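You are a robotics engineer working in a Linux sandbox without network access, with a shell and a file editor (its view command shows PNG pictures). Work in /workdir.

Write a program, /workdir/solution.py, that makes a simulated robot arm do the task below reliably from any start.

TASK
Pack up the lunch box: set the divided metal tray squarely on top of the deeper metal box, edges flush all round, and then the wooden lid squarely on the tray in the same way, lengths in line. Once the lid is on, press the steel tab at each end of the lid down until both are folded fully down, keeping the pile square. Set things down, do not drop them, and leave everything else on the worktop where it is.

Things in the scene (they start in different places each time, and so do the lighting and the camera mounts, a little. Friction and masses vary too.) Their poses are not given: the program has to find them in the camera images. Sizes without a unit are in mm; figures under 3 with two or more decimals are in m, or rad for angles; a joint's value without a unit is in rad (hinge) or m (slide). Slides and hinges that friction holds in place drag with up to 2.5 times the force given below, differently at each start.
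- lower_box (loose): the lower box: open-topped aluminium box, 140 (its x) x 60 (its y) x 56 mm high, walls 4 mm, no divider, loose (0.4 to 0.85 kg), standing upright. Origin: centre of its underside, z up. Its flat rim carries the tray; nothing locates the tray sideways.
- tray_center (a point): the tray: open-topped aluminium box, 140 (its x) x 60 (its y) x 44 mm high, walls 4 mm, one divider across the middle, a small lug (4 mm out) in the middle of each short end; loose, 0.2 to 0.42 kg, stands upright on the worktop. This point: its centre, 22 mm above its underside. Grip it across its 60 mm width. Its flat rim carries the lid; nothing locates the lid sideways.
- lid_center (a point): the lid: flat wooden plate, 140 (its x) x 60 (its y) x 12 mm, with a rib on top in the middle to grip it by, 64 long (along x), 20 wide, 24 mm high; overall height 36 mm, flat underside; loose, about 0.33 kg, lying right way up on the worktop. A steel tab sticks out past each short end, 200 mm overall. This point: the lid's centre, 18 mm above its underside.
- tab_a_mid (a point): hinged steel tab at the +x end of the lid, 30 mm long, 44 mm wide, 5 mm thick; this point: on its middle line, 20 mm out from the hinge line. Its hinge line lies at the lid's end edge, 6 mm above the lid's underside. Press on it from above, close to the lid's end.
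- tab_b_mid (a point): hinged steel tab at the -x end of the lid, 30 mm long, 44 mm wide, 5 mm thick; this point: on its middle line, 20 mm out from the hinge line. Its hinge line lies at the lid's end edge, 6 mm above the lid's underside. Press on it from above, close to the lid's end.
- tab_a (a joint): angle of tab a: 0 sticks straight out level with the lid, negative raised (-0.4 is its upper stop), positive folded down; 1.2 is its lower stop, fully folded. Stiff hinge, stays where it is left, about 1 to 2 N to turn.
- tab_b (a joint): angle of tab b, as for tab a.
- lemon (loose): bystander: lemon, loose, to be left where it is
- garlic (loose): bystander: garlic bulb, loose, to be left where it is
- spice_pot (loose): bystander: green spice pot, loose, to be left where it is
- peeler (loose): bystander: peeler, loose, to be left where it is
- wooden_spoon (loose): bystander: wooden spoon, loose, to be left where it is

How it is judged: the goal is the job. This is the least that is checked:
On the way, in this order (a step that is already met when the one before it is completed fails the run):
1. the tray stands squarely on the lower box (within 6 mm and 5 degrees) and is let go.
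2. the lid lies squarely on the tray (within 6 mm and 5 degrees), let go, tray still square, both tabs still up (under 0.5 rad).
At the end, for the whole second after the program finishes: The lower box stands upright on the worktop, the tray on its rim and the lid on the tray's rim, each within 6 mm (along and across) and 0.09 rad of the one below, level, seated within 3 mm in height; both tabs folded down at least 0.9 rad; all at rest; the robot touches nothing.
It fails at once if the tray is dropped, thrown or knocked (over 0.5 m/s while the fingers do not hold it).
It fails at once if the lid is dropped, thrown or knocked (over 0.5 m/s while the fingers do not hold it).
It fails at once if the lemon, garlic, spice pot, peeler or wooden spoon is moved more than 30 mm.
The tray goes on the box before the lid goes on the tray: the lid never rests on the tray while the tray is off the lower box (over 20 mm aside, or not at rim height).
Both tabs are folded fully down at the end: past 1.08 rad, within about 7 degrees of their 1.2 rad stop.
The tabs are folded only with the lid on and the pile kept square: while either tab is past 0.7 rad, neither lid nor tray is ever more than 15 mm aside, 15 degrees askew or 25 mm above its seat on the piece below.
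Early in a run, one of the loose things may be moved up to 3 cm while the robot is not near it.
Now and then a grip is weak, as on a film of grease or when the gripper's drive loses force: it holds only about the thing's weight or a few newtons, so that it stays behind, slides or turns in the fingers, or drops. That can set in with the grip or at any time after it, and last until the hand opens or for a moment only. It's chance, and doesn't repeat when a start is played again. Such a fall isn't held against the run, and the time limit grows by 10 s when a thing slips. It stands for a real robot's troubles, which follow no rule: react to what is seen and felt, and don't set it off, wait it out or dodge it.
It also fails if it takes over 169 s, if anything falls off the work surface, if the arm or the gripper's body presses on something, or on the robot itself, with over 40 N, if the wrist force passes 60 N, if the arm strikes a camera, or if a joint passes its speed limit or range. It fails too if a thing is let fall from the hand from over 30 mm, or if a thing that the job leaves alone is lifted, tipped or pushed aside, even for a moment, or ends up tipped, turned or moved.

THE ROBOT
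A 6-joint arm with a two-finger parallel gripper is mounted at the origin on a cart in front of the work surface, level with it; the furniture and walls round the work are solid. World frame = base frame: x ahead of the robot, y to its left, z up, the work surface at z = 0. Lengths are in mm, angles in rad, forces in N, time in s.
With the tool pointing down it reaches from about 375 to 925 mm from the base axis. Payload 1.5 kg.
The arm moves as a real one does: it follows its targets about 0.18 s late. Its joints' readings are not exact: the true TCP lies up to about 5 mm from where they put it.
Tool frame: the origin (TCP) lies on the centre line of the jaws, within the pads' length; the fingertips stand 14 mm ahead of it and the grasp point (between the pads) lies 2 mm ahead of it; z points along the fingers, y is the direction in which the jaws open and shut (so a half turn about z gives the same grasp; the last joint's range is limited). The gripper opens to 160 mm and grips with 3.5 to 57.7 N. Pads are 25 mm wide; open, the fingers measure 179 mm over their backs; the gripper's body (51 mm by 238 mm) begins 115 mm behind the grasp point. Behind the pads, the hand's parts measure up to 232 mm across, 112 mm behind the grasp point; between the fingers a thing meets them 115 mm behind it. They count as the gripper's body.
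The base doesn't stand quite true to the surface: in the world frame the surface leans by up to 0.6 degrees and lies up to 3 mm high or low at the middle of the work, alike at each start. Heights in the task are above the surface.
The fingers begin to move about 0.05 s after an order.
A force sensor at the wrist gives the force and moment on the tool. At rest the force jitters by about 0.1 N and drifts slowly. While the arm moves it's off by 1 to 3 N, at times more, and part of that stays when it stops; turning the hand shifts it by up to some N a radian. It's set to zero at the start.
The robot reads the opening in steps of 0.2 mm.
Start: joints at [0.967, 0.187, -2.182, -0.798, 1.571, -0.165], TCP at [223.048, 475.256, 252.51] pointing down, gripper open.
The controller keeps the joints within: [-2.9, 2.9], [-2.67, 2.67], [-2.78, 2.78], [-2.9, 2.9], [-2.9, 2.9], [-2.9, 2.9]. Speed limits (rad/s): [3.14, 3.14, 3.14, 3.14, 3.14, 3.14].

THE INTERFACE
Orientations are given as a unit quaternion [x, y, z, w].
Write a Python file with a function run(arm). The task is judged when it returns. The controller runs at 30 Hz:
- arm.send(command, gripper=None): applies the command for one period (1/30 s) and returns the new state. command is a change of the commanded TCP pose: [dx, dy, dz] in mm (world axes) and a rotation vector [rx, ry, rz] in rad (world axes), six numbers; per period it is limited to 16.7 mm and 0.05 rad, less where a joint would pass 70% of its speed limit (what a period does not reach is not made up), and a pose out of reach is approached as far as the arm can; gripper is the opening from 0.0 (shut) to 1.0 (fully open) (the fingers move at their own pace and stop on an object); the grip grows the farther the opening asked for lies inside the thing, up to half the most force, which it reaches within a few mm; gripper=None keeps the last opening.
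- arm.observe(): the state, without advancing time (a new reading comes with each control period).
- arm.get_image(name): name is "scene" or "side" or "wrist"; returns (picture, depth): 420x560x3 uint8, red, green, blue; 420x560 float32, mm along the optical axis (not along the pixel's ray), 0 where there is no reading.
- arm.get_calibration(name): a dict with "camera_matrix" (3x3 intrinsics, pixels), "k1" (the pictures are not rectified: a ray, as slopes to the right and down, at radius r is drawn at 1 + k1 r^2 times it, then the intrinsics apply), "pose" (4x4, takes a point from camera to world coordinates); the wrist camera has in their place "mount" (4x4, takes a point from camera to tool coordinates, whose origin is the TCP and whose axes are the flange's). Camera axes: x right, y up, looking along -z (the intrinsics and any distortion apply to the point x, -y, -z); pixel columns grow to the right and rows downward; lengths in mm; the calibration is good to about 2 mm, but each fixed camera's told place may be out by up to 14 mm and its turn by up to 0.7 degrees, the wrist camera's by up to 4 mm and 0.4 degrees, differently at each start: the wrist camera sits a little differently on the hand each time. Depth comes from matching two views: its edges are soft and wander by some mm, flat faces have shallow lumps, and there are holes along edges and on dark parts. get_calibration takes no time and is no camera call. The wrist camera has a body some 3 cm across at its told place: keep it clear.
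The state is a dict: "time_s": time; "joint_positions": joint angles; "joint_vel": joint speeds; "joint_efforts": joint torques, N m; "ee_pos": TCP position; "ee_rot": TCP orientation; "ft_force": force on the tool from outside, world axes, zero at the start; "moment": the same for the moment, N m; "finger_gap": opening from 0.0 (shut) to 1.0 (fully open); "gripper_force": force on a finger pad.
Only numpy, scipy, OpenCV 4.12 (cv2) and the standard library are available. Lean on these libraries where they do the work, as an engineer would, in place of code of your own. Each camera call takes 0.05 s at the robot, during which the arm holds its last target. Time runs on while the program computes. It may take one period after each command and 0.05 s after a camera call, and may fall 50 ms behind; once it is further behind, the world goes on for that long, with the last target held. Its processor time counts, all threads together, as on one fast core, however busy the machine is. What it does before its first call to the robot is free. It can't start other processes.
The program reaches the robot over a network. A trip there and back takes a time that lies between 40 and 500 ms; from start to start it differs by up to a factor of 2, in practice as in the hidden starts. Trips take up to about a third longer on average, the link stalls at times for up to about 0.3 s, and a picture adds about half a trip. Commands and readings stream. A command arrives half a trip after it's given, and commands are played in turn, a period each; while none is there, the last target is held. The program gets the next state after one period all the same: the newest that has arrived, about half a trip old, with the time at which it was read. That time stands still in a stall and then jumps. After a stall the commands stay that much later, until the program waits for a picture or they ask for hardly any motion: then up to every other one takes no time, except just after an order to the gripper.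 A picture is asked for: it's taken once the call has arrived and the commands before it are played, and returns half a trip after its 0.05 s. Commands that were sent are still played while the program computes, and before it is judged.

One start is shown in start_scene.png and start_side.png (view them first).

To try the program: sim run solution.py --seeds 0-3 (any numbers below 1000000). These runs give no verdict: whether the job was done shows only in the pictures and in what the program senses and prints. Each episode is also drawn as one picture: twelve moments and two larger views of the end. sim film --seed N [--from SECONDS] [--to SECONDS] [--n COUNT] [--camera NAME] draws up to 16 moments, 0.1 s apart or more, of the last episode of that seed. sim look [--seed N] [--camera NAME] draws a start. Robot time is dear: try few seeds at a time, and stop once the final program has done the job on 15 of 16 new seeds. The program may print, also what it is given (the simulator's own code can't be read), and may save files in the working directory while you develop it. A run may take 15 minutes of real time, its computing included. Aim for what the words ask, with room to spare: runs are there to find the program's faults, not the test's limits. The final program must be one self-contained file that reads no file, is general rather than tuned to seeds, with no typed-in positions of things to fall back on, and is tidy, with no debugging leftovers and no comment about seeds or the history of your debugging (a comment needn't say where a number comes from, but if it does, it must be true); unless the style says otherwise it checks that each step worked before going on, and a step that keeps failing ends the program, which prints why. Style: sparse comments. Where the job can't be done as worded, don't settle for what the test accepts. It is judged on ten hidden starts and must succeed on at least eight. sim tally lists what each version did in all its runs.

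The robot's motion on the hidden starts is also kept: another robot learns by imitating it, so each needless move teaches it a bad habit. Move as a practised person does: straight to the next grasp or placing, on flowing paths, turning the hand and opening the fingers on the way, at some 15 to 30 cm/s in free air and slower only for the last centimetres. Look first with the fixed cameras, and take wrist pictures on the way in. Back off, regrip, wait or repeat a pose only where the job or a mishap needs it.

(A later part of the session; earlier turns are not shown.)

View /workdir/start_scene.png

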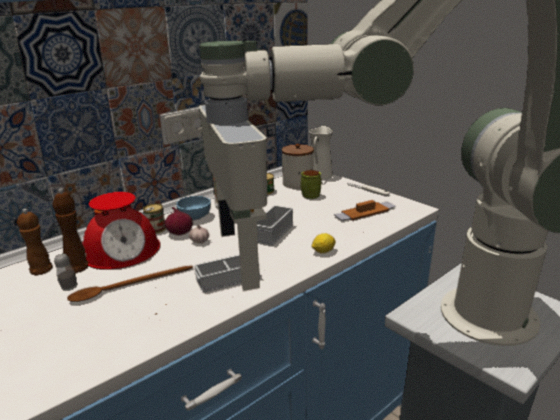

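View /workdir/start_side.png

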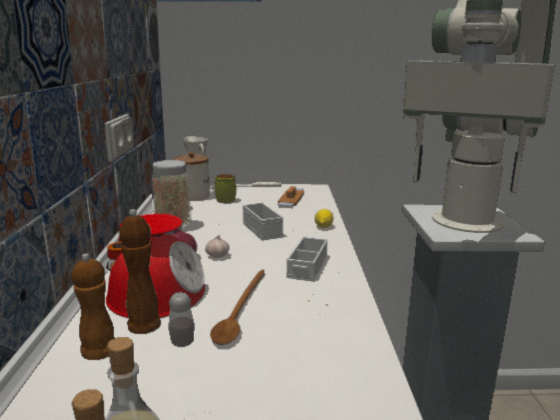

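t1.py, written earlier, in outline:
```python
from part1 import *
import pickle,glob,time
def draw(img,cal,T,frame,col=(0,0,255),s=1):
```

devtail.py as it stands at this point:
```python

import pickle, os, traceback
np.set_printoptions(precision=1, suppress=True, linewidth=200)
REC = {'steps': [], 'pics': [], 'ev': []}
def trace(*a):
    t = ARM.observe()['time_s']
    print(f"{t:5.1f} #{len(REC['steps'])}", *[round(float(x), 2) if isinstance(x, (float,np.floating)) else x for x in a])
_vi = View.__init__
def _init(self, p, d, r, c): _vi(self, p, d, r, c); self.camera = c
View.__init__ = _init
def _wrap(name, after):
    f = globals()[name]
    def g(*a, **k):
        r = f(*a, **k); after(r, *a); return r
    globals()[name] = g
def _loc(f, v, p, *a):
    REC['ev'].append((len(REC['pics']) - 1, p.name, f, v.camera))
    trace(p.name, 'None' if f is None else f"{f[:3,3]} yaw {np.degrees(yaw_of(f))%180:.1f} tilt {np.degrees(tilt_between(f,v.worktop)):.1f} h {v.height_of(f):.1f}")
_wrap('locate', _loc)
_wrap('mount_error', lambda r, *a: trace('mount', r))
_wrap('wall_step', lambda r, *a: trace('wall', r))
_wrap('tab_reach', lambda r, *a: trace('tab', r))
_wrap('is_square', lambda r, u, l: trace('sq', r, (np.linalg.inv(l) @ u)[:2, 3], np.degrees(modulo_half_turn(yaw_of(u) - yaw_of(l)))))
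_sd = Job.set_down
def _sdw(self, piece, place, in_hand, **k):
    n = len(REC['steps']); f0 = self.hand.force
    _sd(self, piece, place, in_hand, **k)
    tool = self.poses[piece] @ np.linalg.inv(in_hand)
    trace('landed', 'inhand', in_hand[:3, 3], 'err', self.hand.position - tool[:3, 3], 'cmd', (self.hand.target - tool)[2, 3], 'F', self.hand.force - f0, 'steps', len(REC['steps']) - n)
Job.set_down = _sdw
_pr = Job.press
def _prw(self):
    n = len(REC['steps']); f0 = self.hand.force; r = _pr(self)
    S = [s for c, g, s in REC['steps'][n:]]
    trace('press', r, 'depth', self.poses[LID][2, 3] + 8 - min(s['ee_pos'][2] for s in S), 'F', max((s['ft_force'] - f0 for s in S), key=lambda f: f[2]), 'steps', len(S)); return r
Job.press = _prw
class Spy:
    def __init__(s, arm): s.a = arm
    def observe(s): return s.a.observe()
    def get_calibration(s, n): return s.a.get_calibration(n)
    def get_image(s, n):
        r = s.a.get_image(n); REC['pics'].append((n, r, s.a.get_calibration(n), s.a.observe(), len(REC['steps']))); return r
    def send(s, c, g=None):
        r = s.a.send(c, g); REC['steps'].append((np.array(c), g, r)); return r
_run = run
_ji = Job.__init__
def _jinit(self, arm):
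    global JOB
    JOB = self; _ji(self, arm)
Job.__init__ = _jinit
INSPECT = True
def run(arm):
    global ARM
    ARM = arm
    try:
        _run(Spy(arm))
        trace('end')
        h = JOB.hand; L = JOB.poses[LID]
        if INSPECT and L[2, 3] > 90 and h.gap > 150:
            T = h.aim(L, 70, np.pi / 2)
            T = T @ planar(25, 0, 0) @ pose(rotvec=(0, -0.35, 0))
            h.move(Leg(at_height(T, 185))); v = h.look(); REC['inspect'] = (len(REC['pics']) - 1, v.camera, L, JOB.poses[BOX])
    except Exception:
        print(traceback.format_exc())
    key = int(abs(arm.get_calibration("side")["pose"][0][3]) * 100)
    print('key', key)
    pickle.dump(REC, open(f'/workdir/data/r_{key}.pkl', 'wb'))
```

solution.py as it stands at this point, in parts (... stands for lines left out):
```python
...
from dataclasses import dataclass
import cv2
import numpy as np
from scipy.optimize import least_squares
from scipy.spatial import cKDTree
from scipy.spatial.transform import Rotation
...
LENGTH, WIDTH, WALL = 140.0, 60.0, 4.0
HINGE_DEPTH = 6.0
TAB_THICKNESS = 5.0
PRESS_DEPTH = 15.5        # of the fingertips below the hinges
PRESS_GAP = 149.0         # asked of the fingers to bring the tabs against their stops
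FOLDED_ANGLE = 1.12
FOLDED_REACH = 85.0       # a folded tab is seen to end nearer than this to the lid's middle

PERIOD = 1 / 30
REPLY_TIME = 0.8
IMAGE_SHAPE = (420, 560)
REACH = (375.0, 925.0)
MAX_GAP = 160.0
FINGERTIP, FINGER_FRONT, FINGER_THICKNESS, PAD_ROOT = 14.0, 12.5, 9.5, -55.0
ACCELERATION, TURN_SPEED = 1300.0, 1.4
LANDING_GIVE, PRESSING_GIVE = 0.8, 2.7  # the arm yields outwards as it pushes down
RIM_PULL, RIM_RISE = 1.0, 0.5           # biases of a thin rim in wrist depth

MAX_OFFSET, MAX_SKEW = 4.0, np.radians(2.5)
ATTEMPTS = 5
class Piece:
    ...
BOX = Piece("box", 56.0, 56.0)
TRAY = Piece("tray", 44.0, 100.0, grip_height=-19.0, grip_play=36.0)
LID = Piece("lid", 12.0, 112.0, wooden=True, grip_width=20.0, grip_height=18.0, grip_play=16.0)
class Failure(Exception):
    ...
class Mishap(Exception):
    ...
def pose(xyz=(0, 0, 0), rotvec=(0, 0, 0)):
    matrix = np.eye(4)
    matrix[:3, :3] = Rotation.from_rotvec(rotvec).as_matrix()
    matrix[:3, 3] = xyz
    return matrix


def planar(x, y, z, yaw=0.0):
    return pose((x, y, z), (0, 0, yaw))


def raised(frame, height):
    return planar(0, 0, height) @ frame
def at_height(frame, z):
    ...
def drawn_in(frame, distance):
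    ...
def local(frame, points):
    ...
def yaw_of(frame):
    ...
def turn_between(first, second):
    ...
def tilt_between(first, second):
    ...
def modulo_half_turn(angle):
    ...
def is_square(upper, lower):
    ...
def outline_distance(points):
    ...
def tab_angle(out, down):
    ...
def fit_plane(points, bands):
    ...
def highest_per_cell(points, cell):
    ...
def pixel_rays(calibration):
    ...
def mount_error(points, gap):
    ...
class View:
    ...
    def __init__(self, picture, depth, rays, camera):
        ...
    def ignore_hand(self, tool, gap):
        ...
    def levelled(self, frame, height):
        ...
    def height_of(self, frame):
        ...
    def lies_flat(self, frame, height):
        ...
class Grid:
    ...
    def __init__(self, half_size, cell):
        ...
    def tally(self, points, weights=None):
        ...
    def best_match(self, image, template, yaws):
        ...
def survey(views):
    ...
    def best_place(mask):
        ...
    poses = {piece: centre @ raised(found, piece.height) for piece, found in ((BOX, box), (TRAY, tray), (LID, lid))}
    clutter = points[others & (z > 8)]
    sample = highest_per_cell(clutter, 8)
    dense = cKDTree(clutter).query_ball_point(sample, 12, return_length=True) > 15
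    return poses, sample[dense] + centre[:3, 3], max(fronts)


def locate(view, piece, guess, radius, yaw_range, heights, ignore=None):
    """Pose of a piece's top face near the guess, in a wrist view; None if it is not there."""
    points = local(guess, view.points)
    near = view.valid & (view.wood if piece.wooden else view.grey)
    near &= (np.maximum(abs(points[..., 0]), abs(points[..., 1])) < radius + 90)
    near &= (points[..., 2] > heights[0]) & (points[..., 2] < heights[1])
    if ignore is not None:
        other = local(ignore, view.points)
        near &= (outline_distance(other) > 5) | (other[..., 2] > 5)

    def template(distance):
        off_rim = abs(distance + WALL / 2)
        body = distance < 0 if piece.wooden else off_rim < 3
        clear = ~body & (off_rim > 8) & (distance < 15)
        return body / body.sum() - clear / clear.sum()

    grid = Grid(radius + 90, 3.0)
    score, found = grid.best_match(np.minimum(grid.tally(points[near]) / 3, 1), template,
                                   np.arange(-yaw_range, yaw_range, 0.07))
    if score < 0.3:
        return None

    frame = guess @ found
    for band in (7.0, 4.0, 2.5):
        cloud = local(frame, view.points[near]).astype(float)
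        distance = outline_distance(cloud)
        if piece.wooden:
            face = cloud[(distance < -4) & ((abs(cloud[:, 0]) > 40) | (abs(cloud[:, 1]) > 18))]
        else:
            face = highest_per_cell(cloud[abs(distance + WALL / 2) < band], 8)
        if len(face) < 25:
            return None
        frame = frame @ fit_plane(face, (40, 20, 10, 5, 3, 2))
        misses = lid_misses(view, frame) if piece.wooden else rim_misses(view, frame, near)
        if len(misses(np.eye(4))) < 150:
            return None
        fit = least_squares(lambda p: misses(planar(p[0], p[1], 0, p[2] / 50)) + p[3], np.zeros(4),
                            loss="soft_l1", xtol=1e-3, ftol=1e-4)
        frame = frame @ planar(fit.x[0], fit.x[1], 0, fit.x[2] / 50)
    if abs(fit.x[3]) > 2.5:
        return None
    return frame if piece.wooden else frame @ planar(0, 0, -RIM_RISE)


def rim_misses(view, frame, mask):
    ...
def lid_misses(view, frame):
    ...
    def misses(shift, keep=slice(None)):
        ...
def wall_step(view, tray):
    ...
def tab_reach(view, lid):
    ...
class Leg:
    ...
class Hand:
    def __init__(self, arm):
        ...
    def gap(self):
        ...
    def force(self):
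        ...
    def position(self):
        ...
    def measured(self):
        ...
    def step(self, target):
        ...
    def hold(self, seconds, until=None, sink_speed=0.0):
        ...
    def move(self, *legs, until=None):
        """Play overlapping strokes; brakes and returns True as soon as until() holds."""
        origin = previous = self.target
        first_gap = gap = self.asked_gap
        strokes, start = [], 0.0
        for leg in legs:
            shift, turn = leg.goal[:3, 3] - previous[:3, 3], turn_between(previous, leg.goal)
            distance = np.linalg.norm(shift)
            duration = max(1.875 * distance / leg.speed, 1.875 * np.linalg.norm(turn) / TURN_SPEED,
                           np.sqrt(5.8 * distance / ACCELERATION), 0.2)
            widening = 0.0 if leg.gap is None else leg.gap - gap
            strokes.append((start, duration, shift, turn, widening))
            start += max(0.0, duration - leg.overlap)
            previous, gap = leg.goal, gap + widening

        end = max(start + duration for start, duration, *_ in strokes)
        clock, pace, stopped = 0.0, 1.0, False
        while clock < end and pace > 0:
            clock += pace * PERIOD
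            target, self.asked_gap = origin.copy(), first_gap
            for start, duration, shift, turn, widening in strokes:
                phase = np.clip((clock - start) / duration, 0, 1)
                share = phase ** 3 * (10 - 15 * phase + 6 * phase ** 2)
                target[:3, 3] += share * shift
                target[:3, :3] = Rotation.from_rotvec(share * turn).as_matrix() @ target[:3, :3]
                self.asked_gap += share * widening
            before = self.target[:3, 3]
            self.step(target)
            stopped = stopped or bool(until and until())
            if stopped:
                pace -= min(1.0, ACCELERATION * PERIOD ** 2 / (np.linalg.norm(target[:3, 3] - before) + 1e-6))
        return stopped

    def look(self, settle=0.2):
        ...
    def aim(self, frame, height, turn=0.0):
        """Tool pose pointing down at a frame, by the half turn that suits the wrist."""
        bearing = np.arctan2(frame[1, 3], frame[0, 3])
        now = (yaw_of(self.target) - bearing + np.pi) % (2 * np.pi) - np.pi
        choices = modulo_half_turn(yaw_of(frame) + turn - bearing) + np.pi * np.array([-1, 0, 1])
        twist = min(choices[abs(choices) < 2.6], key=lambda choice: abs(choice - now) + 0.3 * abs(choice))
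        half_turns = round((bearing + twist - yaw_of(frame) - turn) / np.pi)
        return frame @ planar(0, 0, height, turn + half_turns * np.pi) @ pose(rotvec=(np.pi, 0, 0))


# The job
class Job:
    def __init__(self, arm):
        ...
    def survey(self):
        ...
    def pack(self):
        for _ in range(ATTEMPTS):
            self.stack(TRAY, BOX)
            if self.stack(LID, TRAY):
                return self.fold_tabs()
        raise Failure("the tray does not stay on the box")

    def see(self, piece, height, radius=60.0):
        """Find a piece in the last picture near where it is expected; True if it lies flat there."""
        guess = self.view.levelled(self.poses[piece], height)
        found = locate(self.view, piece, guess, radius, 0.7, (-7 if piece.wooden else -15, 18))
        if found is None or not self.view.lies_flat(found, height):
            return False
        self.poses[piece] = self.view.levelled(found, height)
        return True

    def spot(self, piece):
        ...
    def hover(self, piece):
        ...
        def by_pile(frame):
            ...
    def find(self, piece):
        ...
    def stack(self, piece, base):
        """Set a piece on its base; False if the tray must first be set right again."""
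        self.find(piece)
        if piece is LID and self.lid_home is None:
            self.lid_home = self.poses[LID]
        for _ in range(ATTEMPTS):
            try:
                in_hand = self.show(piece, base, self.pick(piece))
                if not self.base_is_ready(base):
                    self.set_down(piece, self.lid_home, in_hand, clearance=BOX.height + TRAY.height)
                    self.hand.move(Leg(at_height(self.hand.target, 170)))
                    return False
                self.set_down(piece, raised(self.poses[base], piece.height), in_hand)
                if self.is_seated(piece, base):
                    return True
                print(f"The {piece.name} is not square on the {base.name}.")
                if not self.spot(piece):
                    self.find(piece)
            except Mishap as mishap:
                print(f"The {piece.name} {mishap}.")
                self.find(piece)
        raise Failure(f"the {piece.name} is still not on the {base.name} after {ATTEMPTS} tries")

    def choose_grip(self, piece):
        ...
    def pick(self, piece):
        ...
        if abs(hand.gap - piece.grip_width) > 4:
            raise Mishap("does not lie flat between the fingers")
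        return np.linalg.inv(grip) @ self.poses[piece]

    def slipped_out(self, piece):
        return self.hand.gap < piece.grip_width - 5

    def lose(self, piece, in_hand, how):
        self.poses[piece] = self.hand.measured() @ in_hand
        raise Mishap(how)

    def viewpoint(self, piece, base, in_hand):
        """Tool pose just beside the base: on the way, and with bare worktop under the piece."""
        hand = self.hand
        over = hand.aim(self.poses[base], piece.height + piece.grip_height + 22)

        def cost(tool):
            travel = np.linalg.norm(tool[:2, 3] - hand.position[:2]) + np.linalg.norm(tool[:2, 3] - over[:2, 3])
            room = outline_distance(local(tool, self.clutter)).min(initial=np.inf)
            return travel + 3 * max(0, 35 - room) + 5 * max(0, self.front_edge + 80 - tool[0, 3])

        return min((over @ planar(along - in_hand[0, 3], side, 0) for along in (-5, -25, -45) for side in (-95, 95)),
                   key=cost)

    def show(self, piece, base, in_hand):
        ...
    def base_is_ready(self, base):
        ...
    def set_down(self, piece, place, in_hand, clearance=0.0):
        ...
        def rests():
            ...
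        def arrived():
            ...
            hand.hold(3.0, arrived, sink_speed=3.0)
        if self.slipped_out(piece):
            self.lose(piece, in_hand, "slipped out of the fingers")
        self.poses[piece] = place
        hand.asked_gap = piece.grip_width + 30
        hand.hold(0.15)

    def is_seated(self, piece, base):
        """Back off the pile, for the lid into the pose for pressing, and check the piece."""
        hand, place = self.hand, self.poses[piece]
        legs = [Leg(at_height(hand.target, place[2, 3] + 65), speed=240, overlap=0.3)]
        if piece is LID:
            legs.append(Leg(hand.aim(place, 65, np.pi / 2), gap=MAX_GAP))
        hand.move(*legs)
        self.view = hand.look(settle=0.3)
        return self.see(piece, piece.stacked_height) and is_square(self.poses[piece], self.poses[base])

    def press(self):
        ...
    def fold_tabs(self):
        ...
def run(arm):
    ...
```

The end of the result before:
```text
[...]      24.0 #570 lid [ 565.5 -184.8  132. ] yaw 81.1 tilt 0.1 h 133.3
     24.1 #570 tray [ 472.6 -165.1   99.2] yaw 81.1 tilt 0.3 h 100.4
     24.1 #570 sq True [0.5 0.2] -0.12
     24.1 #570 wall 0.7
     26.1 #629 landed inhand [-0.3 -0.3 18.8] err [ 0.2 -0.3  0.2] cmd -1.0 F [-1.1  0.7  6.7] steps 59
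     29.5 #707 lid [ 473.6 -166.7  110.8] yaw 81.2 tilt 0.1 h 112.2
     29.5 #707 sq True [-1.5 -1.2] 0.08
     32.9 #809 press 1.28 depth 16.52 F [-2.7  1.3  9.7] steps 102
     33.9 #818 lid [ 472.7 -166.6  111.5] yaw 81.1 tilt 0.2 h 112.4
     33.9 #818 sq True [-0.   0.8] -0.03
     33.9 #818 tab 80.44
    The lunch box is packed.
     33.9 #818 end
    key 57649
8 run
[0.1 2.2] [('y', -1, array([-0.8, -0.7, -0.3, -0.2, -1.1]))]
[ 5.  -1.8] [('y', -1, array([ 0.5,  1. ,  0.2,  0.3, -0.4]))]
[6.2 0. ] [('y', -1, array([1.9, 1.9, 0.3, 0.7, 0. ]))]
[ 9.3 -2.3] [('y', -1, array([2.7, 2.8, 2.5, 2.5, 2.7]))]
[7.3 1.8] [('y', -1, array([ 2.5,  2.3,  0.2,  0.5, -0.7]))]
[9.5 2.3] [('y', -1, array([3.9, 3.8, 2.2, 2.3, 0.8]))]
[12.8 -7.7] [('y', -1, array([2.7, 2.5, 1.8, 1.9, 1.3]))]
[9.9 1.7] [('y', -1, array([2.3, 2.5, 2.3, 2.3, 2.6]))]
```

```bash
cd /workdir; cat > z2.py <<'E'
import sys,pickle
from t1 import *
out=[]
for a in sys.argv[1:]:
    key,j=a.split(':');R=pickle.load(open(f'data/r_{key}.pkl','rb'));j=int(j)
    n,(img,dep),cal,s,_=R['pics'][j];im=cv2.resize(cv2.convertScaleAbs(img[...,::-1].copy(),alpha=1.2),None,fx=1.5,fy=1.5)
    for i,name,f,C in R['ev']:
        if i==j and f is not None:draw(im,cal,C,f,s=1.5)
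    out.append(im)
while len(out)%2:out.append(out[0]*0)
cv2.imwrite('pics/b.png',np.vstack([np.hstack(out[i:i+2]) for i in range(0,len(out),2)]))
E
python3 z2.py 56017:6 56306:3 56998:3 56998:6 57463:6 55101:6
```

View /workdir/pics/b.png

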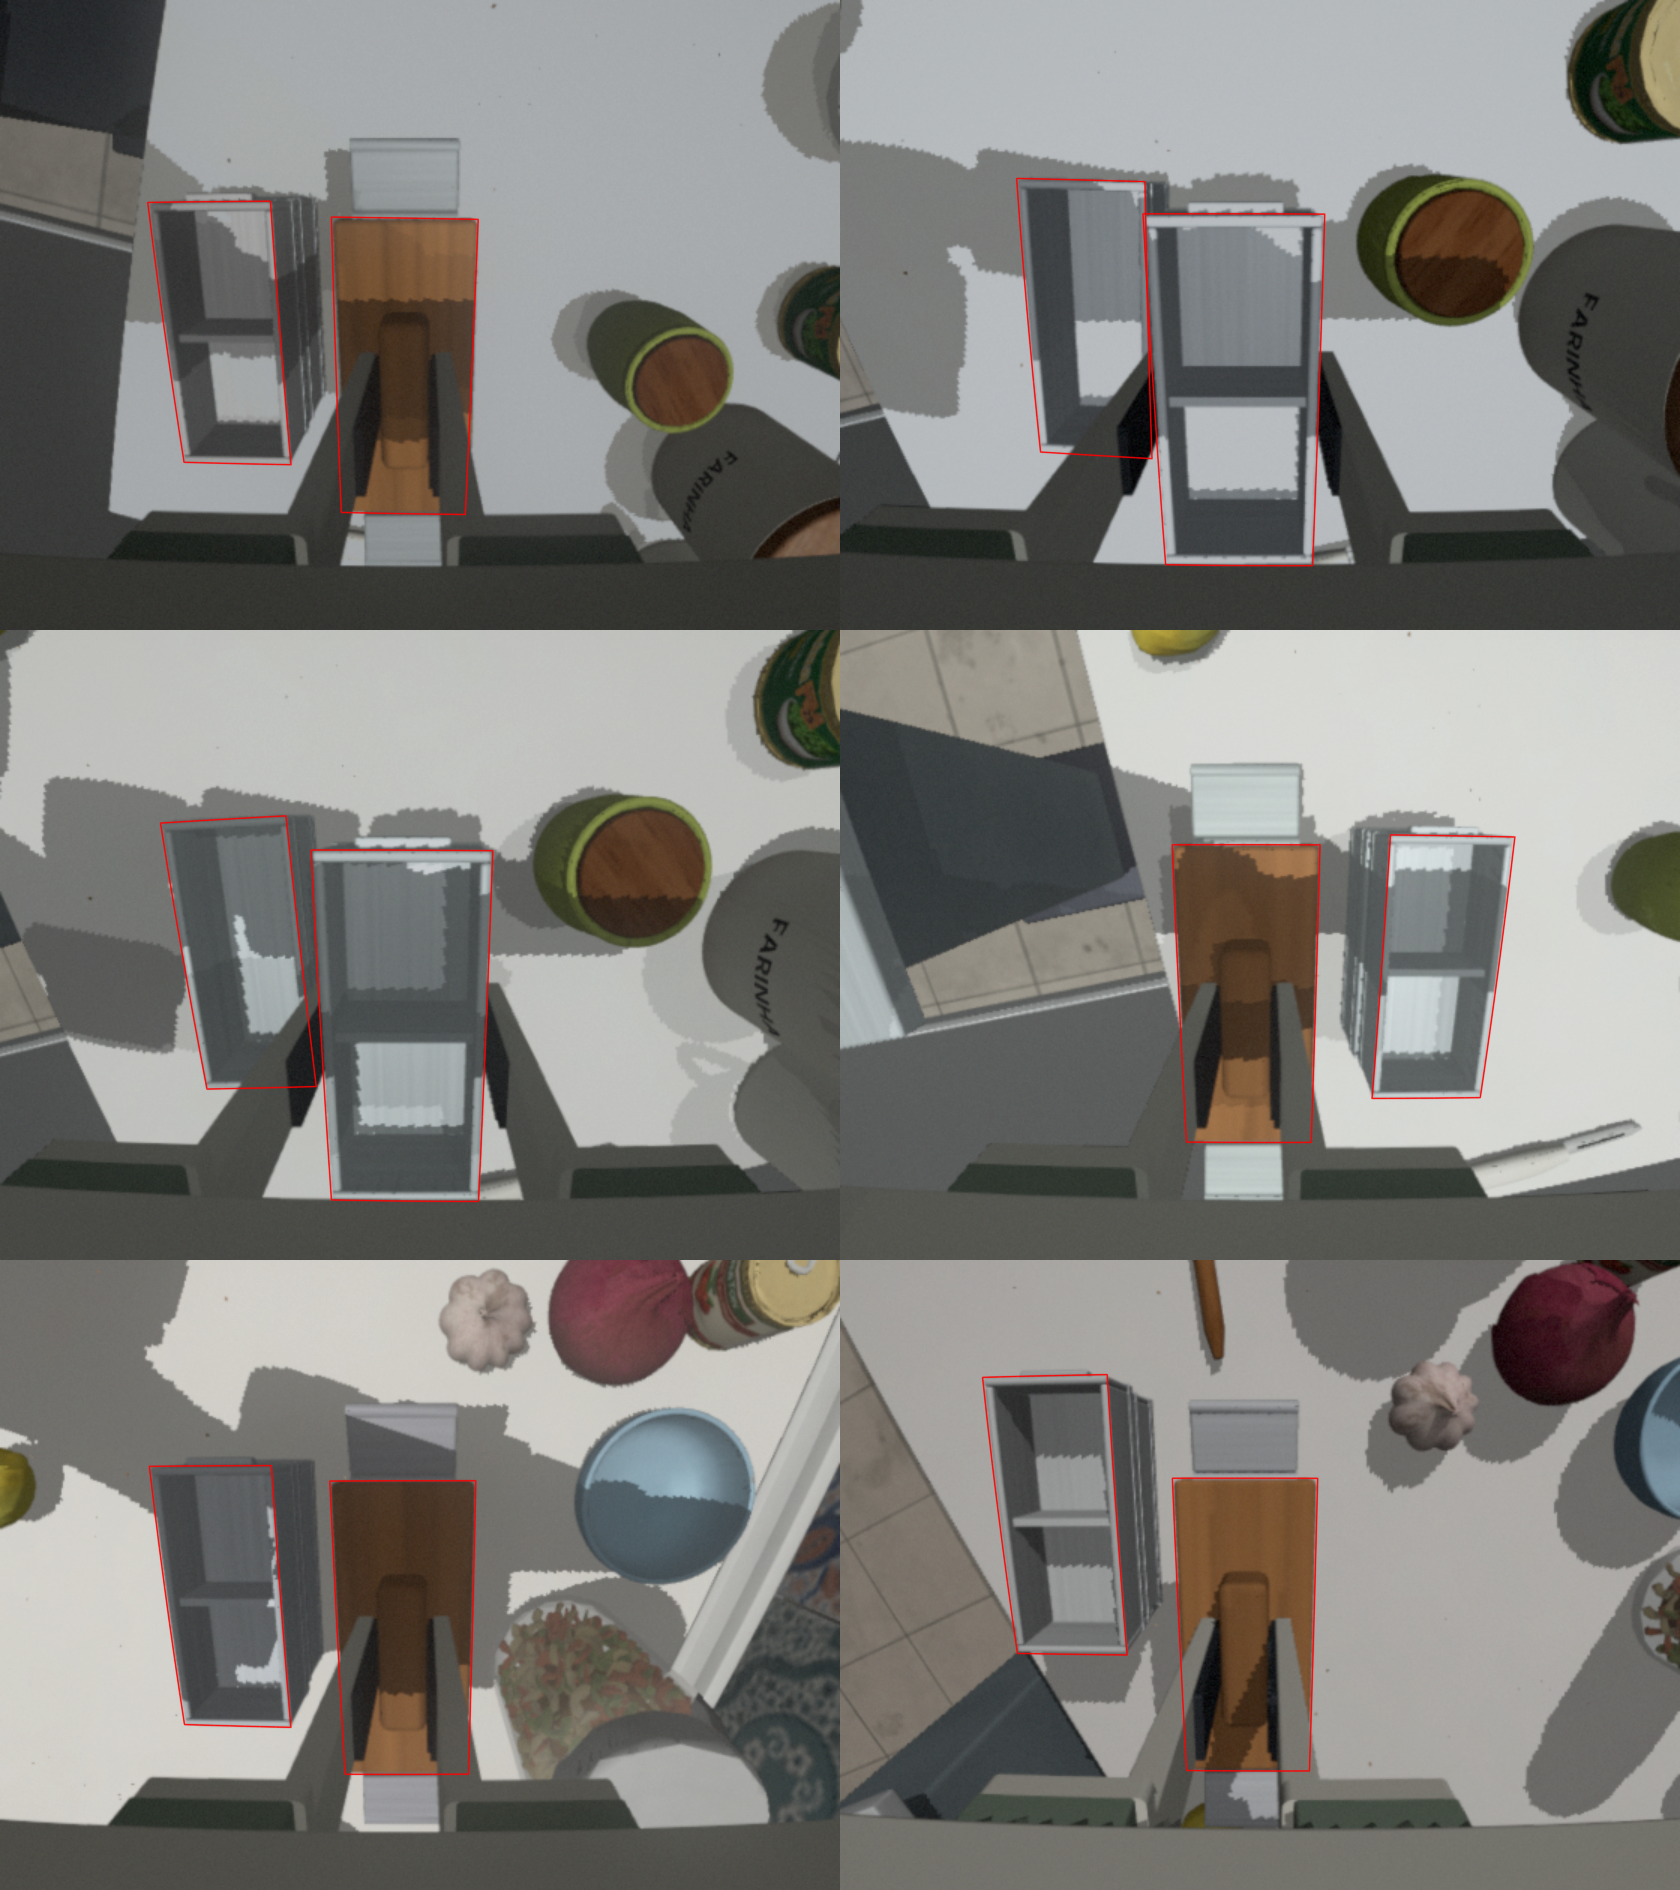

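```bash
cd /workdir; python3 - <<'E'
s=open('solution.py').read()
def rep(a,b):
    global s
    assert s.count(a)==1,a
    s=s.replace(a,b)
rep("14.0, 12.5, 9.5","14.0, 11.6, 9.5")
rep('''    def see(self, piece, height, radius=60.0):''','''    def see(self, piece, height, radius=60.0, yaw_range=0.7):''')
rep("guess, radius, 0.7,","guess, radius, yaw_range,")
a=s.index("        for _ in range(ATTEMPTS):\n            try:");b=s.index("                if self.is_seated(")
s=s[:a]+'''        for _ in range(ATTEMPTS):
            try:
                if not self.deliver(piece, base, self.pick(piece)):
                    return False
'''+s[b:]
a=s.index("    def viewpoint(");b=s.index("    def is_seated(")
s=s[:a]+'''    def deliver(self, piece, base, in_hand):
        """Put the held piece on its base; False if the lid had to go back to where it lay."""
        for attempt in range(ATTEMPTS):
            in_hand = self.show(piece, self.viewpoint(piece, base, 140 if attempt else 103), in_hand)
            if base is BOX and not self.box_in_view(widely=attempt > 0):
                continue
            if base is TRAY and not self.tray_still_square():
                print("The tray has moved on the box.")
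                if not self.set_down(LID, self.lid_home, in_hand, clearance=TRAY.stacked_height):
                    raise Failure("the lid could not be put back")
                return False
            if self.set_down(piece, raised(self.poses[base], piece.height), in_hand):
                return True
        raise Failure(f"the {base.name} cannot be found under the {piece.name}")

    def viewpoint(self, piece, base, aside):
        """Tool pose just beside the base: on the way, and with bare worktop under the piece."""
        hand = self.hand
        over = hand.aim(self.poses[base], piece.height + piece.grip_height + 22)
        tall = self.clutter[:, 2] > base.stacked_height

        def cost(tool):
            travel = np.linalg.norm(tool[:2, 3] - hand.position[:2]) + np.linalg.norm(tool[:2, 3] - over[:2, 3])
            crowding = np.maximum(0, 35 - outline_distance(local(tool, self.clutter)))
            overhang = max(0, self.front_edge + 80 - tool[0, 3])
            return travel + (crowding * np.where(tall, 20, 3)).max(initial=0) + 5 * overhang

        return min((over @ planar(along, side * aside, 0) for along in (-5, -25, -45) for side in (-1, 1)), key=cost)

    def show(self, piece, viewpoint, in_hand):
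        """Carry a piece to the viewpoint and take a picture; returns how it lies in the hand."""
        hand = self.hand
        rise = max(viewpoint[2, 3] - hand.target[2, 3], 15)
        if hand.move(Leg(raised(hand.target, rise), speed=240, overlap=min(0.35, rise / 200)), Leg(viewpoint),
                     until=lambda: self.slipped_out(piece)):
            self.lose(piece, in_hand)
        self.view = hand.look(settle=0.35)
        held = locate(self.view, piece, hand.target @ in_hand, 25, 0.15, (-42, 35))
        if held is None or self.slipped_out(piece):
            self.lose(piece, in_hand)
        seen = np.linalg.inv(hand.target) @ held
        if tilt_between(held, hand.target @ FLIP) > 0.03:
            return seen
        # The pads square and centre a level piece better than it can be seen.
        return planar(seen[0, 3], 0, seen[2, 3]) @ FLIP

    def box_in_view(self, widely):
        found = self.see(BOX, BOX.height, 130, np.pi / 2) if widely else self.see(BOX, BOX.height)
        return found and abs(local(self.hand.target, self.poses[BOX][:3, 3])[1]) > 72

    def tray_still_square(self):
        as_left = self.poses[TRAY]
        return (self.see(TRAY, TRAY.stacked_height) and is_square(self.poses[TRAY], as_left)
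                and wall_step(self.view, self.poses[TRAY]) < MAX_OFFSET + 0.5)

    def set_down(self, piece, place, in_hand, clearance=0.0):
        """Lower the held piece on to a place and let go; False, still holding, if it finds no rest."""
        hand = self.hand
        if place[:3, 0] @ (hand.target @ in_hand)[:3, 0] < 0:
            place = place @ planar(0, 0, 0, np.pi)
        tool = place @ np.linalg.inv(in_hand)
        hanging, rested = hand.force, False

        def arrived():
            nonlocal rested
            x, y, z = hand.position - tool[:3, 3]
            rested = np.hypot(x, y) < 6 and hand.force[2] - hanging[2] > (2.5 if z < 3 else 7)
            return rested or self.slipped_out(piece) or np.linalg.norm(hand.force - hanging) > 20

        over = raised(tool, 12 + clearance)
        legs = [Leg(over, overlap=0.25)]
        if over[2, 3] > hand.target[2, 3] or tilt_between(hand.target, tool) > 0.05:
            legs.insert(0, Leg(at_height(hand.target, max(over[2, 3], hand.target[2, 3]) + 8), overlap=0.15))
        if clearance:
            legs.append(Leg(raised(tool, 12), overlap=0.15))
        legs.append(Leg(drawn_in(raised(tool, -1), LANDING_GIVE), speed=24))
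        if not (hand.move(*legs, until=arrived) or hand.hold(REPLY_TIME, arrived)):
            hand.hold(3.0, arrived, sink_speed=3.0)
        if self.slipped_out(piece):
            self.lose(piece, in_hand)
        if rested:
            self.poses[piece] = place
            hand.asked_gap = piece.grip_width + 30
            hand.hold(0.15)
        return rested

'''+s[b:]
rep('''    def lose(self, piece, in_hand, how):
        self.poses[piece] = self.hand.measured() @ in_hand
        raise Mishap(how)''','''    def lose(self, piece, in_hand):
        self.poses[piece] = self.hand.measured() @ in_hand
        raise Mishap("slipped out of the fingers")''')
rep('''def planar(''','''FLIP = pose(rotvec=(np.pi, 0, 0))


def planar(''')
rep("@ pose(rotvec=(np.pi, 0, 0))\n\n\n# The job","@ FLIP\n\n\n# The job")
rep("stopped = stopped or bool(until and until())","stopped = bool(until and until()) or stopped")
open('solution.py','w').write(s)
d=open('devtail.py').read()
d=d.replace("    _sd(self, piece, place, in_hand, **k)\n    tool = self.poses[piece] @ np.linalg.inv(in_hand)","    r = _sd(self, piece, place, in_hand, **k)\n    if place[:3,0] @ (self.hand.target @ in_hand)[:3,0] < 0: place = place @ planar(0,0,0,np.pi)\n    tool = place @ np.linalg.inv(in_hand)").replace("trace('landed',","trace('landed', r,").replace("len(REC['steps']) - n)\nJob.set_down","len(REC['steps']) - n)\n    return r\nJob.set_down")
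open('devtail.py','w').write(d)
E
cat > inj1.py <<'E'
# injected faults: box estimate off by 45 mm; tray set 9 mm and 6 degrees off; later the tray's record is disturbed
DONE=set()
_sv=Job.survey
def _svw(self):
    r=_sv(self)
    if 'sv' not in DONE:
        DONE.add('sv'); r[0][BOX]=planar(-45,10,0)@r[0][BOX]
    return r
Job.survey=_svw
_sd2=Job.set_down
def _sd3(self,piece,place,in_hand,**k):
    if piece.name not in DONE and not k:
        DONE.add(piece.name); place=place@planar(7,6,0,0.1)
    return _sd2(self,piece,place,in_hand,**k)
Job.set_down=_sd3
_ts=Job.tray_still_square
def _tsw(self):
    r=_ts(self)
    if 'ts' not in DONE: DONE.add('ts'); return False
    return r
Job.tray_still_square=_tsw
E
cat > inj2.py <<'E'
# injected fault: the fingers open briefly in mid carry, once per piece
DONE=set(); OPEN=[0]
_send=Spy.send
def _s2(s,c,g=None):
    h=getattr(JOB,'hand',None)
    if h is not None and g*160<46 and h.state['gripper_force']>15:
        k=round(g*160); d=np.linalg.norm(h.target[:2,3]-JOB.poses[BOX][:2,3])
        if k not in DONE and d<(190 if k>40 else 45): DONE.add(k); OPEN[0]=12; trace('INJECT')
    if OPEN[0]>0: OPEN[0]-=1; g=g+19/160
    return _send(s,c,g)
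Spy.send=_s2
E
cat solution.py devtail.py inj1.py > dev1.py; cat solution.py devtail.py inj2.py > dev2.py; sim run dev1.py --seeds 17; sim run dev2.py --seeds 18
```

```text
seed 17: ran (88.53 s, 1.63 s of it while the program computed)
  peaks (forces smoothed over 0.04 s; joint_speed as a share of its limit): {'wrist_N': 9.22, 'joint_speed': 0.57}
  printed:
      7.1 #138 mount [ 3.4 -0.5 -2.3]
      7.2 #138 tray [ 512.8 -212.1   43.2] yaw 94.6 tilt 0.5 h 43.9
     13.6 #305 tray [607.5 288.3 121.7] yaw 105.3 tilt 0.5 h 119.4
     13.6 #305 box [536.5 293.5  62.2] yaw 82.3 tilt 8.6 h 60.1
     15.6 #334 tray [638.1 317.6 121.9] yaw 105.3 tilt 0.3 h 119.8
     15.7 #334 box [537.4 293.8  57.9] yaw 82.4 tilt 0.3 h 56.2
     17.7 #395 landed True inhand [  1.5   0.  -18.8] err [1.2 0.3 1.3] cmd -1.0 F [-1.4 -0.4  9.5] steps 61
     19.5 #424 tray [534.4 301.8 103.1] yaw 88.5 tilt 0.2 h 100.1
     19.5 #424 sq False [7.7 3.9] 6.1
    The tray is not square on the box.
     19.6 #424 tray [534.4 301.8 103.1] yaw 88.5 tilt 0.1 h 100.1
     23.5 #510 tray [638.6 275.1 122.2] yaw 82.2 tilt 0.1 h 119.8
     23.5 #510 box [538.4 293.1  58.3] yaw 82.4 tilt 0.3 h 56.2
     25.7 #575 landed True inhand [ -0.2   0.  -16.4] err [1.  0.  0.8] cmd -1.0 F [-1.5 -1.2  8.1] steps 65
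     27.6 #604 tray [540.3 292.9 103.4] yaw 82.3 tilt 0.3 h 100.1
     27.6 #604 sq True [ 0.2 -2. ] -0.12
     30.3 #653 lid [595.2  49.4  12.4] yaw 94.5 tilt 0.1 h 12.0
     35.1 #772 lid [636.1 234.8 136.8] yaw 81.9 tilt 0.1 h 134.9
     35.1 #772 tray [540.9 294.9 102. ] yaw 82.0 tilt 0.2 h 100.3
     35.1 #772 sq True [ 2.1 -0.4] -0.32
     35.1 #772 wall 2.28
    The tray has moved on the box.
     38.4 #867 landed True inhand [ 1.2  0.  18.8] err [0.2 0.3 0.2] cmd -1.0 F [-2.9  0.3  8.7] steps 95
     41.3 #928 tray None
     41.4 #928 tray [540.1 293.5 102.8] yaw 82.3 tilt 0.2 h 100.0
     45.5 #1024 tray [638.9 274.2 123.3] yaw 82.1 tilt 0.0 h 120.7
     45.6 #1024 box [538.4 293.7  58.5] yaw 82.2 tilt 0.3 h 56.3
     47.7 #1087 landed True inhand [ -1.    0.  -17.5] err [ 0.7 -0.2  0.6] cmd -1.0 F [-0.7 -1.1  5.5] steps 63
     49.5 #1116 tray [540.  292.9 103.4] yaw 82.2 tilt 0.2 h 100.1
     49.5 #1116 sq True [-0.4 -1.9] -0.08
     52.3 #1167 lid [595.4  48.9  12.3] yaw 94.4 tilt 0.1 h 11.9
     57.3 #1287 lid [635.7 235.  136.8] yaw 81.8 tilt 0.1 h 134.9
     57.4 #1287 tray [540.2 294.6 101.9] yaw 81.9 tilt 0.2 h 100.3
     57.4 #1287 sq True [1.7 0. ] -0.31
     57.4 #1287 wall 2.1
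     59.6 #1354 landed True inhand [ 1.3  0.  18.8] err [0.5 0.  0.5] cmd -1.0 F [-1.3 -0.7  7.1] steps 67
     63.2 #1431 lid [535.8 302.2 114.2] yaw 87.4 tilt 0.1 h 111.9
     63.2 #1431 sq False [7.  5.4] 5.55
    The lid is not square on the tray.
     63.3 #1431 lid [535.8 302.2 114.2] yaw 87.4 tilt 0.1 h 111.9
     68.6 #1564 lid [539.8 303.1 114.2] yaw 87.1 tilt 0.0 h 111.9
    The lid slipped out of the fingers.
     70.0 #1581 lid None
     70.2 #1581 lid [538.  302.8 113.6] yaw 87.3 tilt 0.0 h 111.9
     74.1 #1673 lid [640.9 273.9 134.8] yaw 81.7 tilt 0.1 h 131.6
     74.2 #1673 tray [541.8 293.9 102.8] yaw 81.7 tilt 0.3 h 100.1
     74.2 #1673 sq True [-0.4 -1.7] -0.11
     74.2 #1673 wall 2.05
     76.9 #1751 landed True inhand [-1.7  0.  19.7] err [ 0.1 -0.5 -0.6] cmd -1.6 F [-0.2 -0.1  3.7] steps 78
     80.4 #1828 lid [542.4 292.9 114.3] yaw 81.3 tilt 0.1 h 111.9
     80.4 #1828 sq True [-0.9 -0.8] -0.41
     83.9 #1935 press 1.31 depth 15.84 F [-3.9  0.9  8.6] steps 107
     85.3 #1944 lid [542.3 292.8 115.5] yaw 81.6 tilt 0.3 h 112.3
     85.3 #1944 sq True [-0.2  0.1] 0.31
     85.3 #1944 tab 78.92
    The lunch box is packed.
     85.3 #1944 end
    key 54790
seed 17 drawn, picture: /workdir/pics/film_27_17.png
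1 run
seed 18: ran (66.85 s, 1.3 s of it while the program computed)
  peaks (forces smoothed over 0.04 s; joint_speed as a share of its limit): {'wrist_N': 7.88, 'joint_speed': 0.43}
  printed:
      7.0 #135 mount [-1.5  0.6 -2. ]
      7.1 #135 tray [ 496.7 -206.    42.3] yaw 93.3 tilt 0.3 h 44.0
     11.1 #255 INJECT
     13.2 #292 tray None
    The tray slipped out of the fingers.
     14.8 #315 tray [494.1 309.7  56.6] yaw 67.8 tilt 0.3 h 56.1
     14.9 #315 tray [550.5 148.2  43.4] yaw 75.1 tilt 0.7 h 43.3
     19.6 #433 tray [578.5 243.5 122.9] yaw 67.0 tilt 0.1 h 121.4
     19.6 #433 box [495.9 311.9  58.1] yaw 67.6 tilt 0.2 h 56.6
     21.7 #495 landed True inhand [  1.    0.  -18.6] err [0.9 0.5 1.1] cmd -1.0 F [-1.7 -0.7  9.4] steps 62
     23.4 #524 tray [497.8 312.6 102.3] yaw 67.3 tilt 0.4 h 100.4
     23.4 #524 sq True [ 1.5 -1.4] -0.23
     26.1 #580 lid [664.   58.5  11.9] yaw 101.5 tilt 0.1 h 12.0
     30.9 #698 lid [576.3 232.3 135.3] yaw 67.0 tilt 0.1 h 135.5
     30.9 #698 tray [497.4 313.7 100.7] yaw 67.0 tilt 0.2 h 100.7
     30.9 #698 sq True [0.8 0.8] -0.36
     30.9 #698 wall 0.62
     31.4 #710 INJECT
    The lid slipped out of the fingers.
     33.9 #765 lid None
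     34.1 #765 lid None
     38.5 #817 lid [634.4 573.   16.5] yaw 62.6 tilt 1.9 h 11.7
    The lid could not be gripped firmly.
     45.5 #995 lid [623.9 574.3  15.6] yaw 69.1 tilt 2.7 h 12.3
    The lid could not be gripped firmly.
     52.0 #1165 lid [643.2 569.5  16.1] yaw 75.2 tilt 2.7 h 11.8
    The lid could not be gripped firmly.
     58.6 #1335 lid [631.7 571.1  14.4] yaw 63.0 tilt 1.8 h 11.7
    The lid could not be gripped firmly.
     65.2 #1506 lid [624.5 574.6  16.1] yaw 69.1 tilt 2.3 h 12.1
    Stopped: the lid is still not on the tray after 5 tries.
     65.2 #1506 end
    key 54545
seed 18 drawn, picture: /workdir/pics/film_28_18.png
1 run
```

```bash
cd /workdir; sim film --seed 18 --from 31 --to 34 --n 12 --camera side; python3 z2.py 54545:7 54545:8 54545:9 54545:11; ls -t pics | head -3
```

View /workdir/pics/b.png

```text
picture: /workdir/pics/part_0_18.png
b.png
part_0_18.png
film_28_18.png
```

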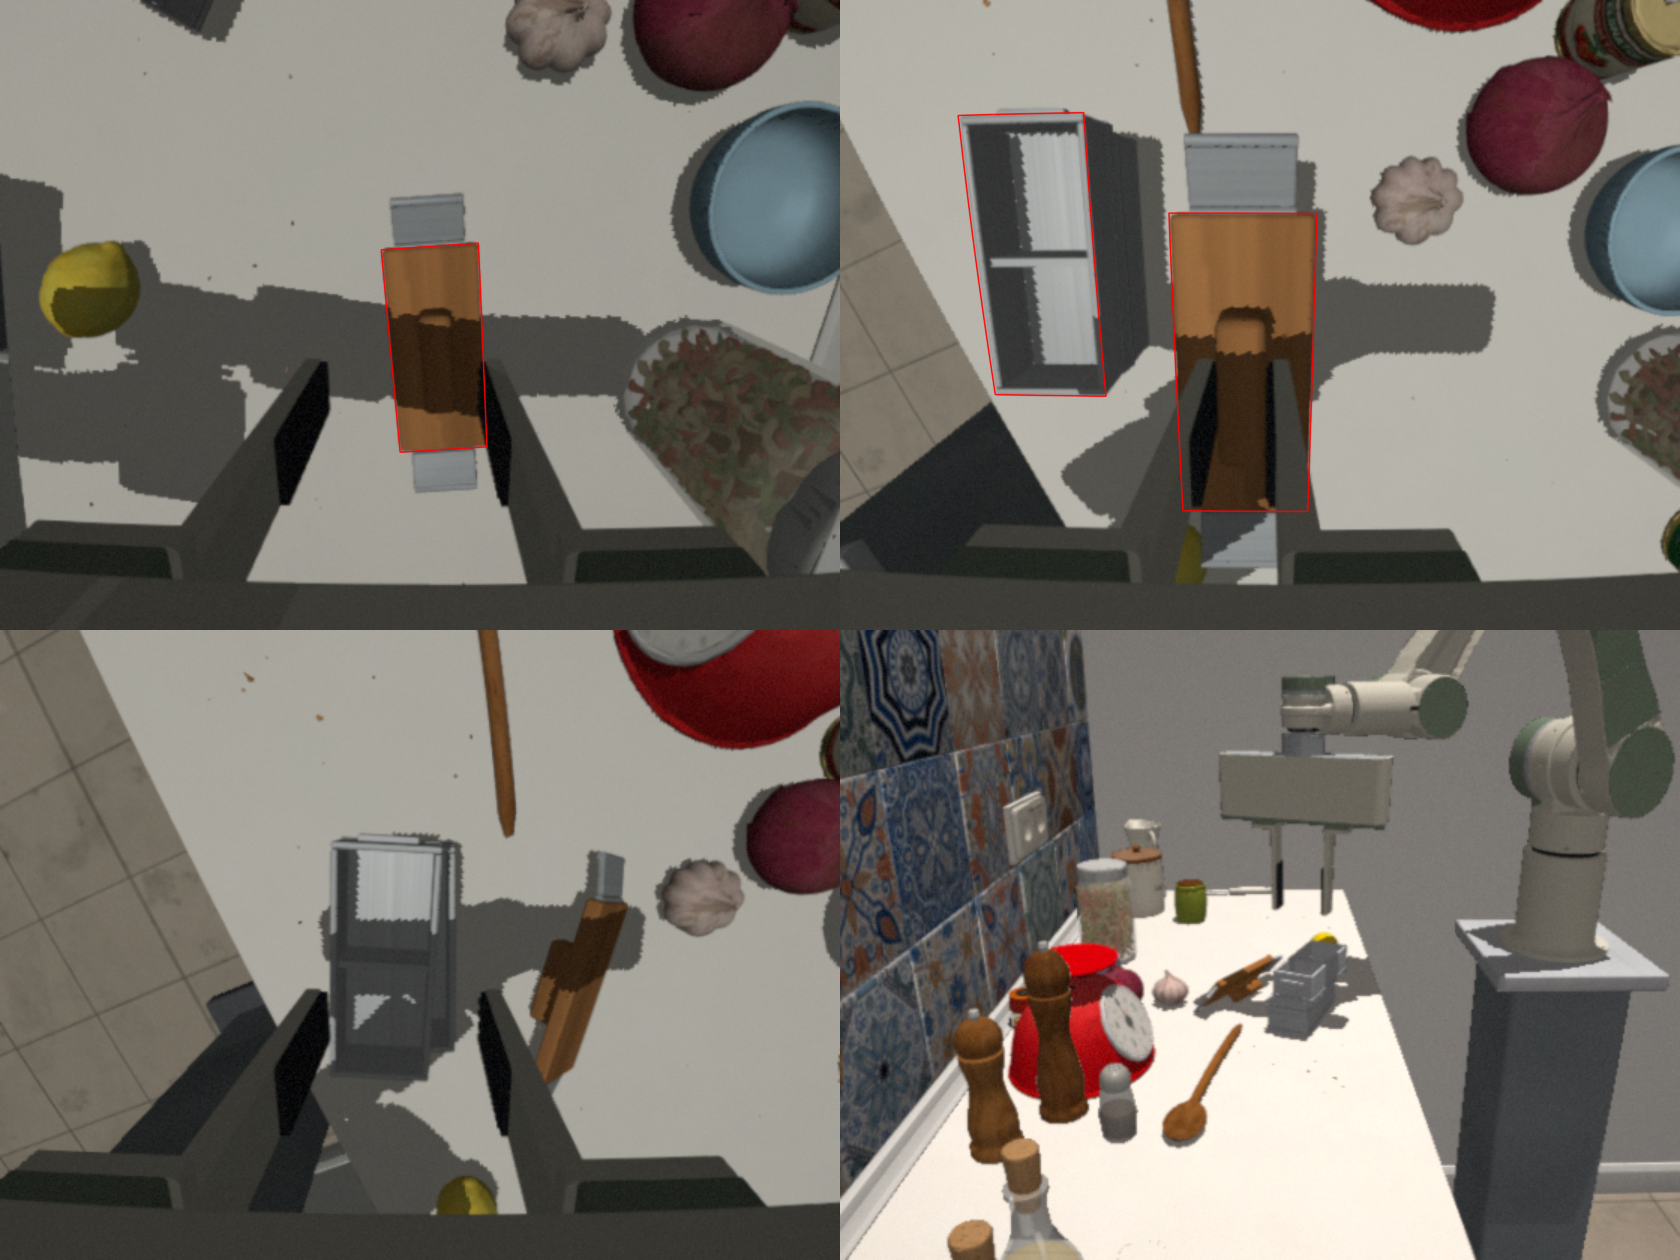

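```bash
cd /workdir; cat > t6.py <<'E'
from solution import *
import pickle,sys,glob
np.set_printoptions(precision=0,suppress=True)
for f in sorted(glob.glob('data/r_*.pkl')):
    R=pickle.load(open(f,'rb'));PP=[]
    for i,C in {i:C for i,n,q,C in R['ev']}.items():
        n,(img,dep),cal,s,k=R['pics'][i];v=View(img,dep,pixel_rays(cal),C)
        v.ignore_hand(pose(s['ee_pos'],Rotation.from_quat(s['ee_rot']).as_rotvec()),s['finger_gap']*160)
        g=cv2.morphologyEx(dep,cv2.MORPH_GRADIENT,np.ones((3,3)))<12
        P=v.points[v.valid&g];t=local(pose(s['ee_pos'],Rotation.from_quat(s['ee_rot']).as_rotvec()),P)
        P=P[(P[:,0]>740)&(P[:,0]<900)&(abs(P[:,1]-50)<110)&(P[:,2]>130)&((t[:,2]>-20)|(abs(t[:,1])>100))];PP.append(P)
    P=np.vstack(PP)
    if len(P)>300:
        e=P[P[:,0]<np.percentile(P[:,0],2)]
        print(f,'edge',e.mean(0),'top',np.percentile(P[:,2],99).round(),'B',[(n,q[:2,3]) for i,n,q,C in R['ev'] if q is not None and abs(q[1,3]-60)<60 and q[2,3]<70][:1])
E
python3 t6.py
```

```text
data/r_54236.pkl edge [789.  55. 134.] top 181.0 B [('box', array([588.,  55.]))]
data/r_54271.pkl edge [790.  58. 135.] top 181.0 B [('tray', array([601.,  79.]))]
data/r_54287.pkl edge [788.  59. 134.] top 167.0 B [('tray', array([636.,  82.]))]
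data/r_54545.pkl edge [789.  55. 133.] top 179.0 B [('lid', array([664.,  59.]))]
data/r_54790.pkl edge [823. 103. 131.] top 138.0 B [('lid', array([595.,  49.]))]
data/r_54940.pkl edge [789.  55. 133.] top 179.0 B [('tray', array([623.,  50.]))]
data/r_55684.pkl edge [787.  56. 133.] top 169.0 B [('tray', array([615.,  35.]))]
data/r_56075.pkl edge [789.  58. 135.] top 178.0 B [('box', array([601.,  53.]))]
data/r_56306.pkl edge [787.  57. 133.] top 142.0 B [('tray', array([604.,  41.]))]
data/r_56803.pkl edge [788.  57. 135.] top 164.0 B [('tray', array([623.,  72.]))]
data/r_56921.pkl edge [790.  54. 134.] top 181.0 B [('lid', array([642.,  50.]))]
data/r_57463.pkl edge [742.  39. 132.] top 180.0 B [('box', array([625.,  60.]))]
data/r_57489.pkl edge [788.  55. 133.] top 159.0 B [('lid', array([619.,  35.]))]
data/r_57649.pkl edge [789.  54. 134.] top 175.0 B [('tray', array([623.,  28.]))]
```

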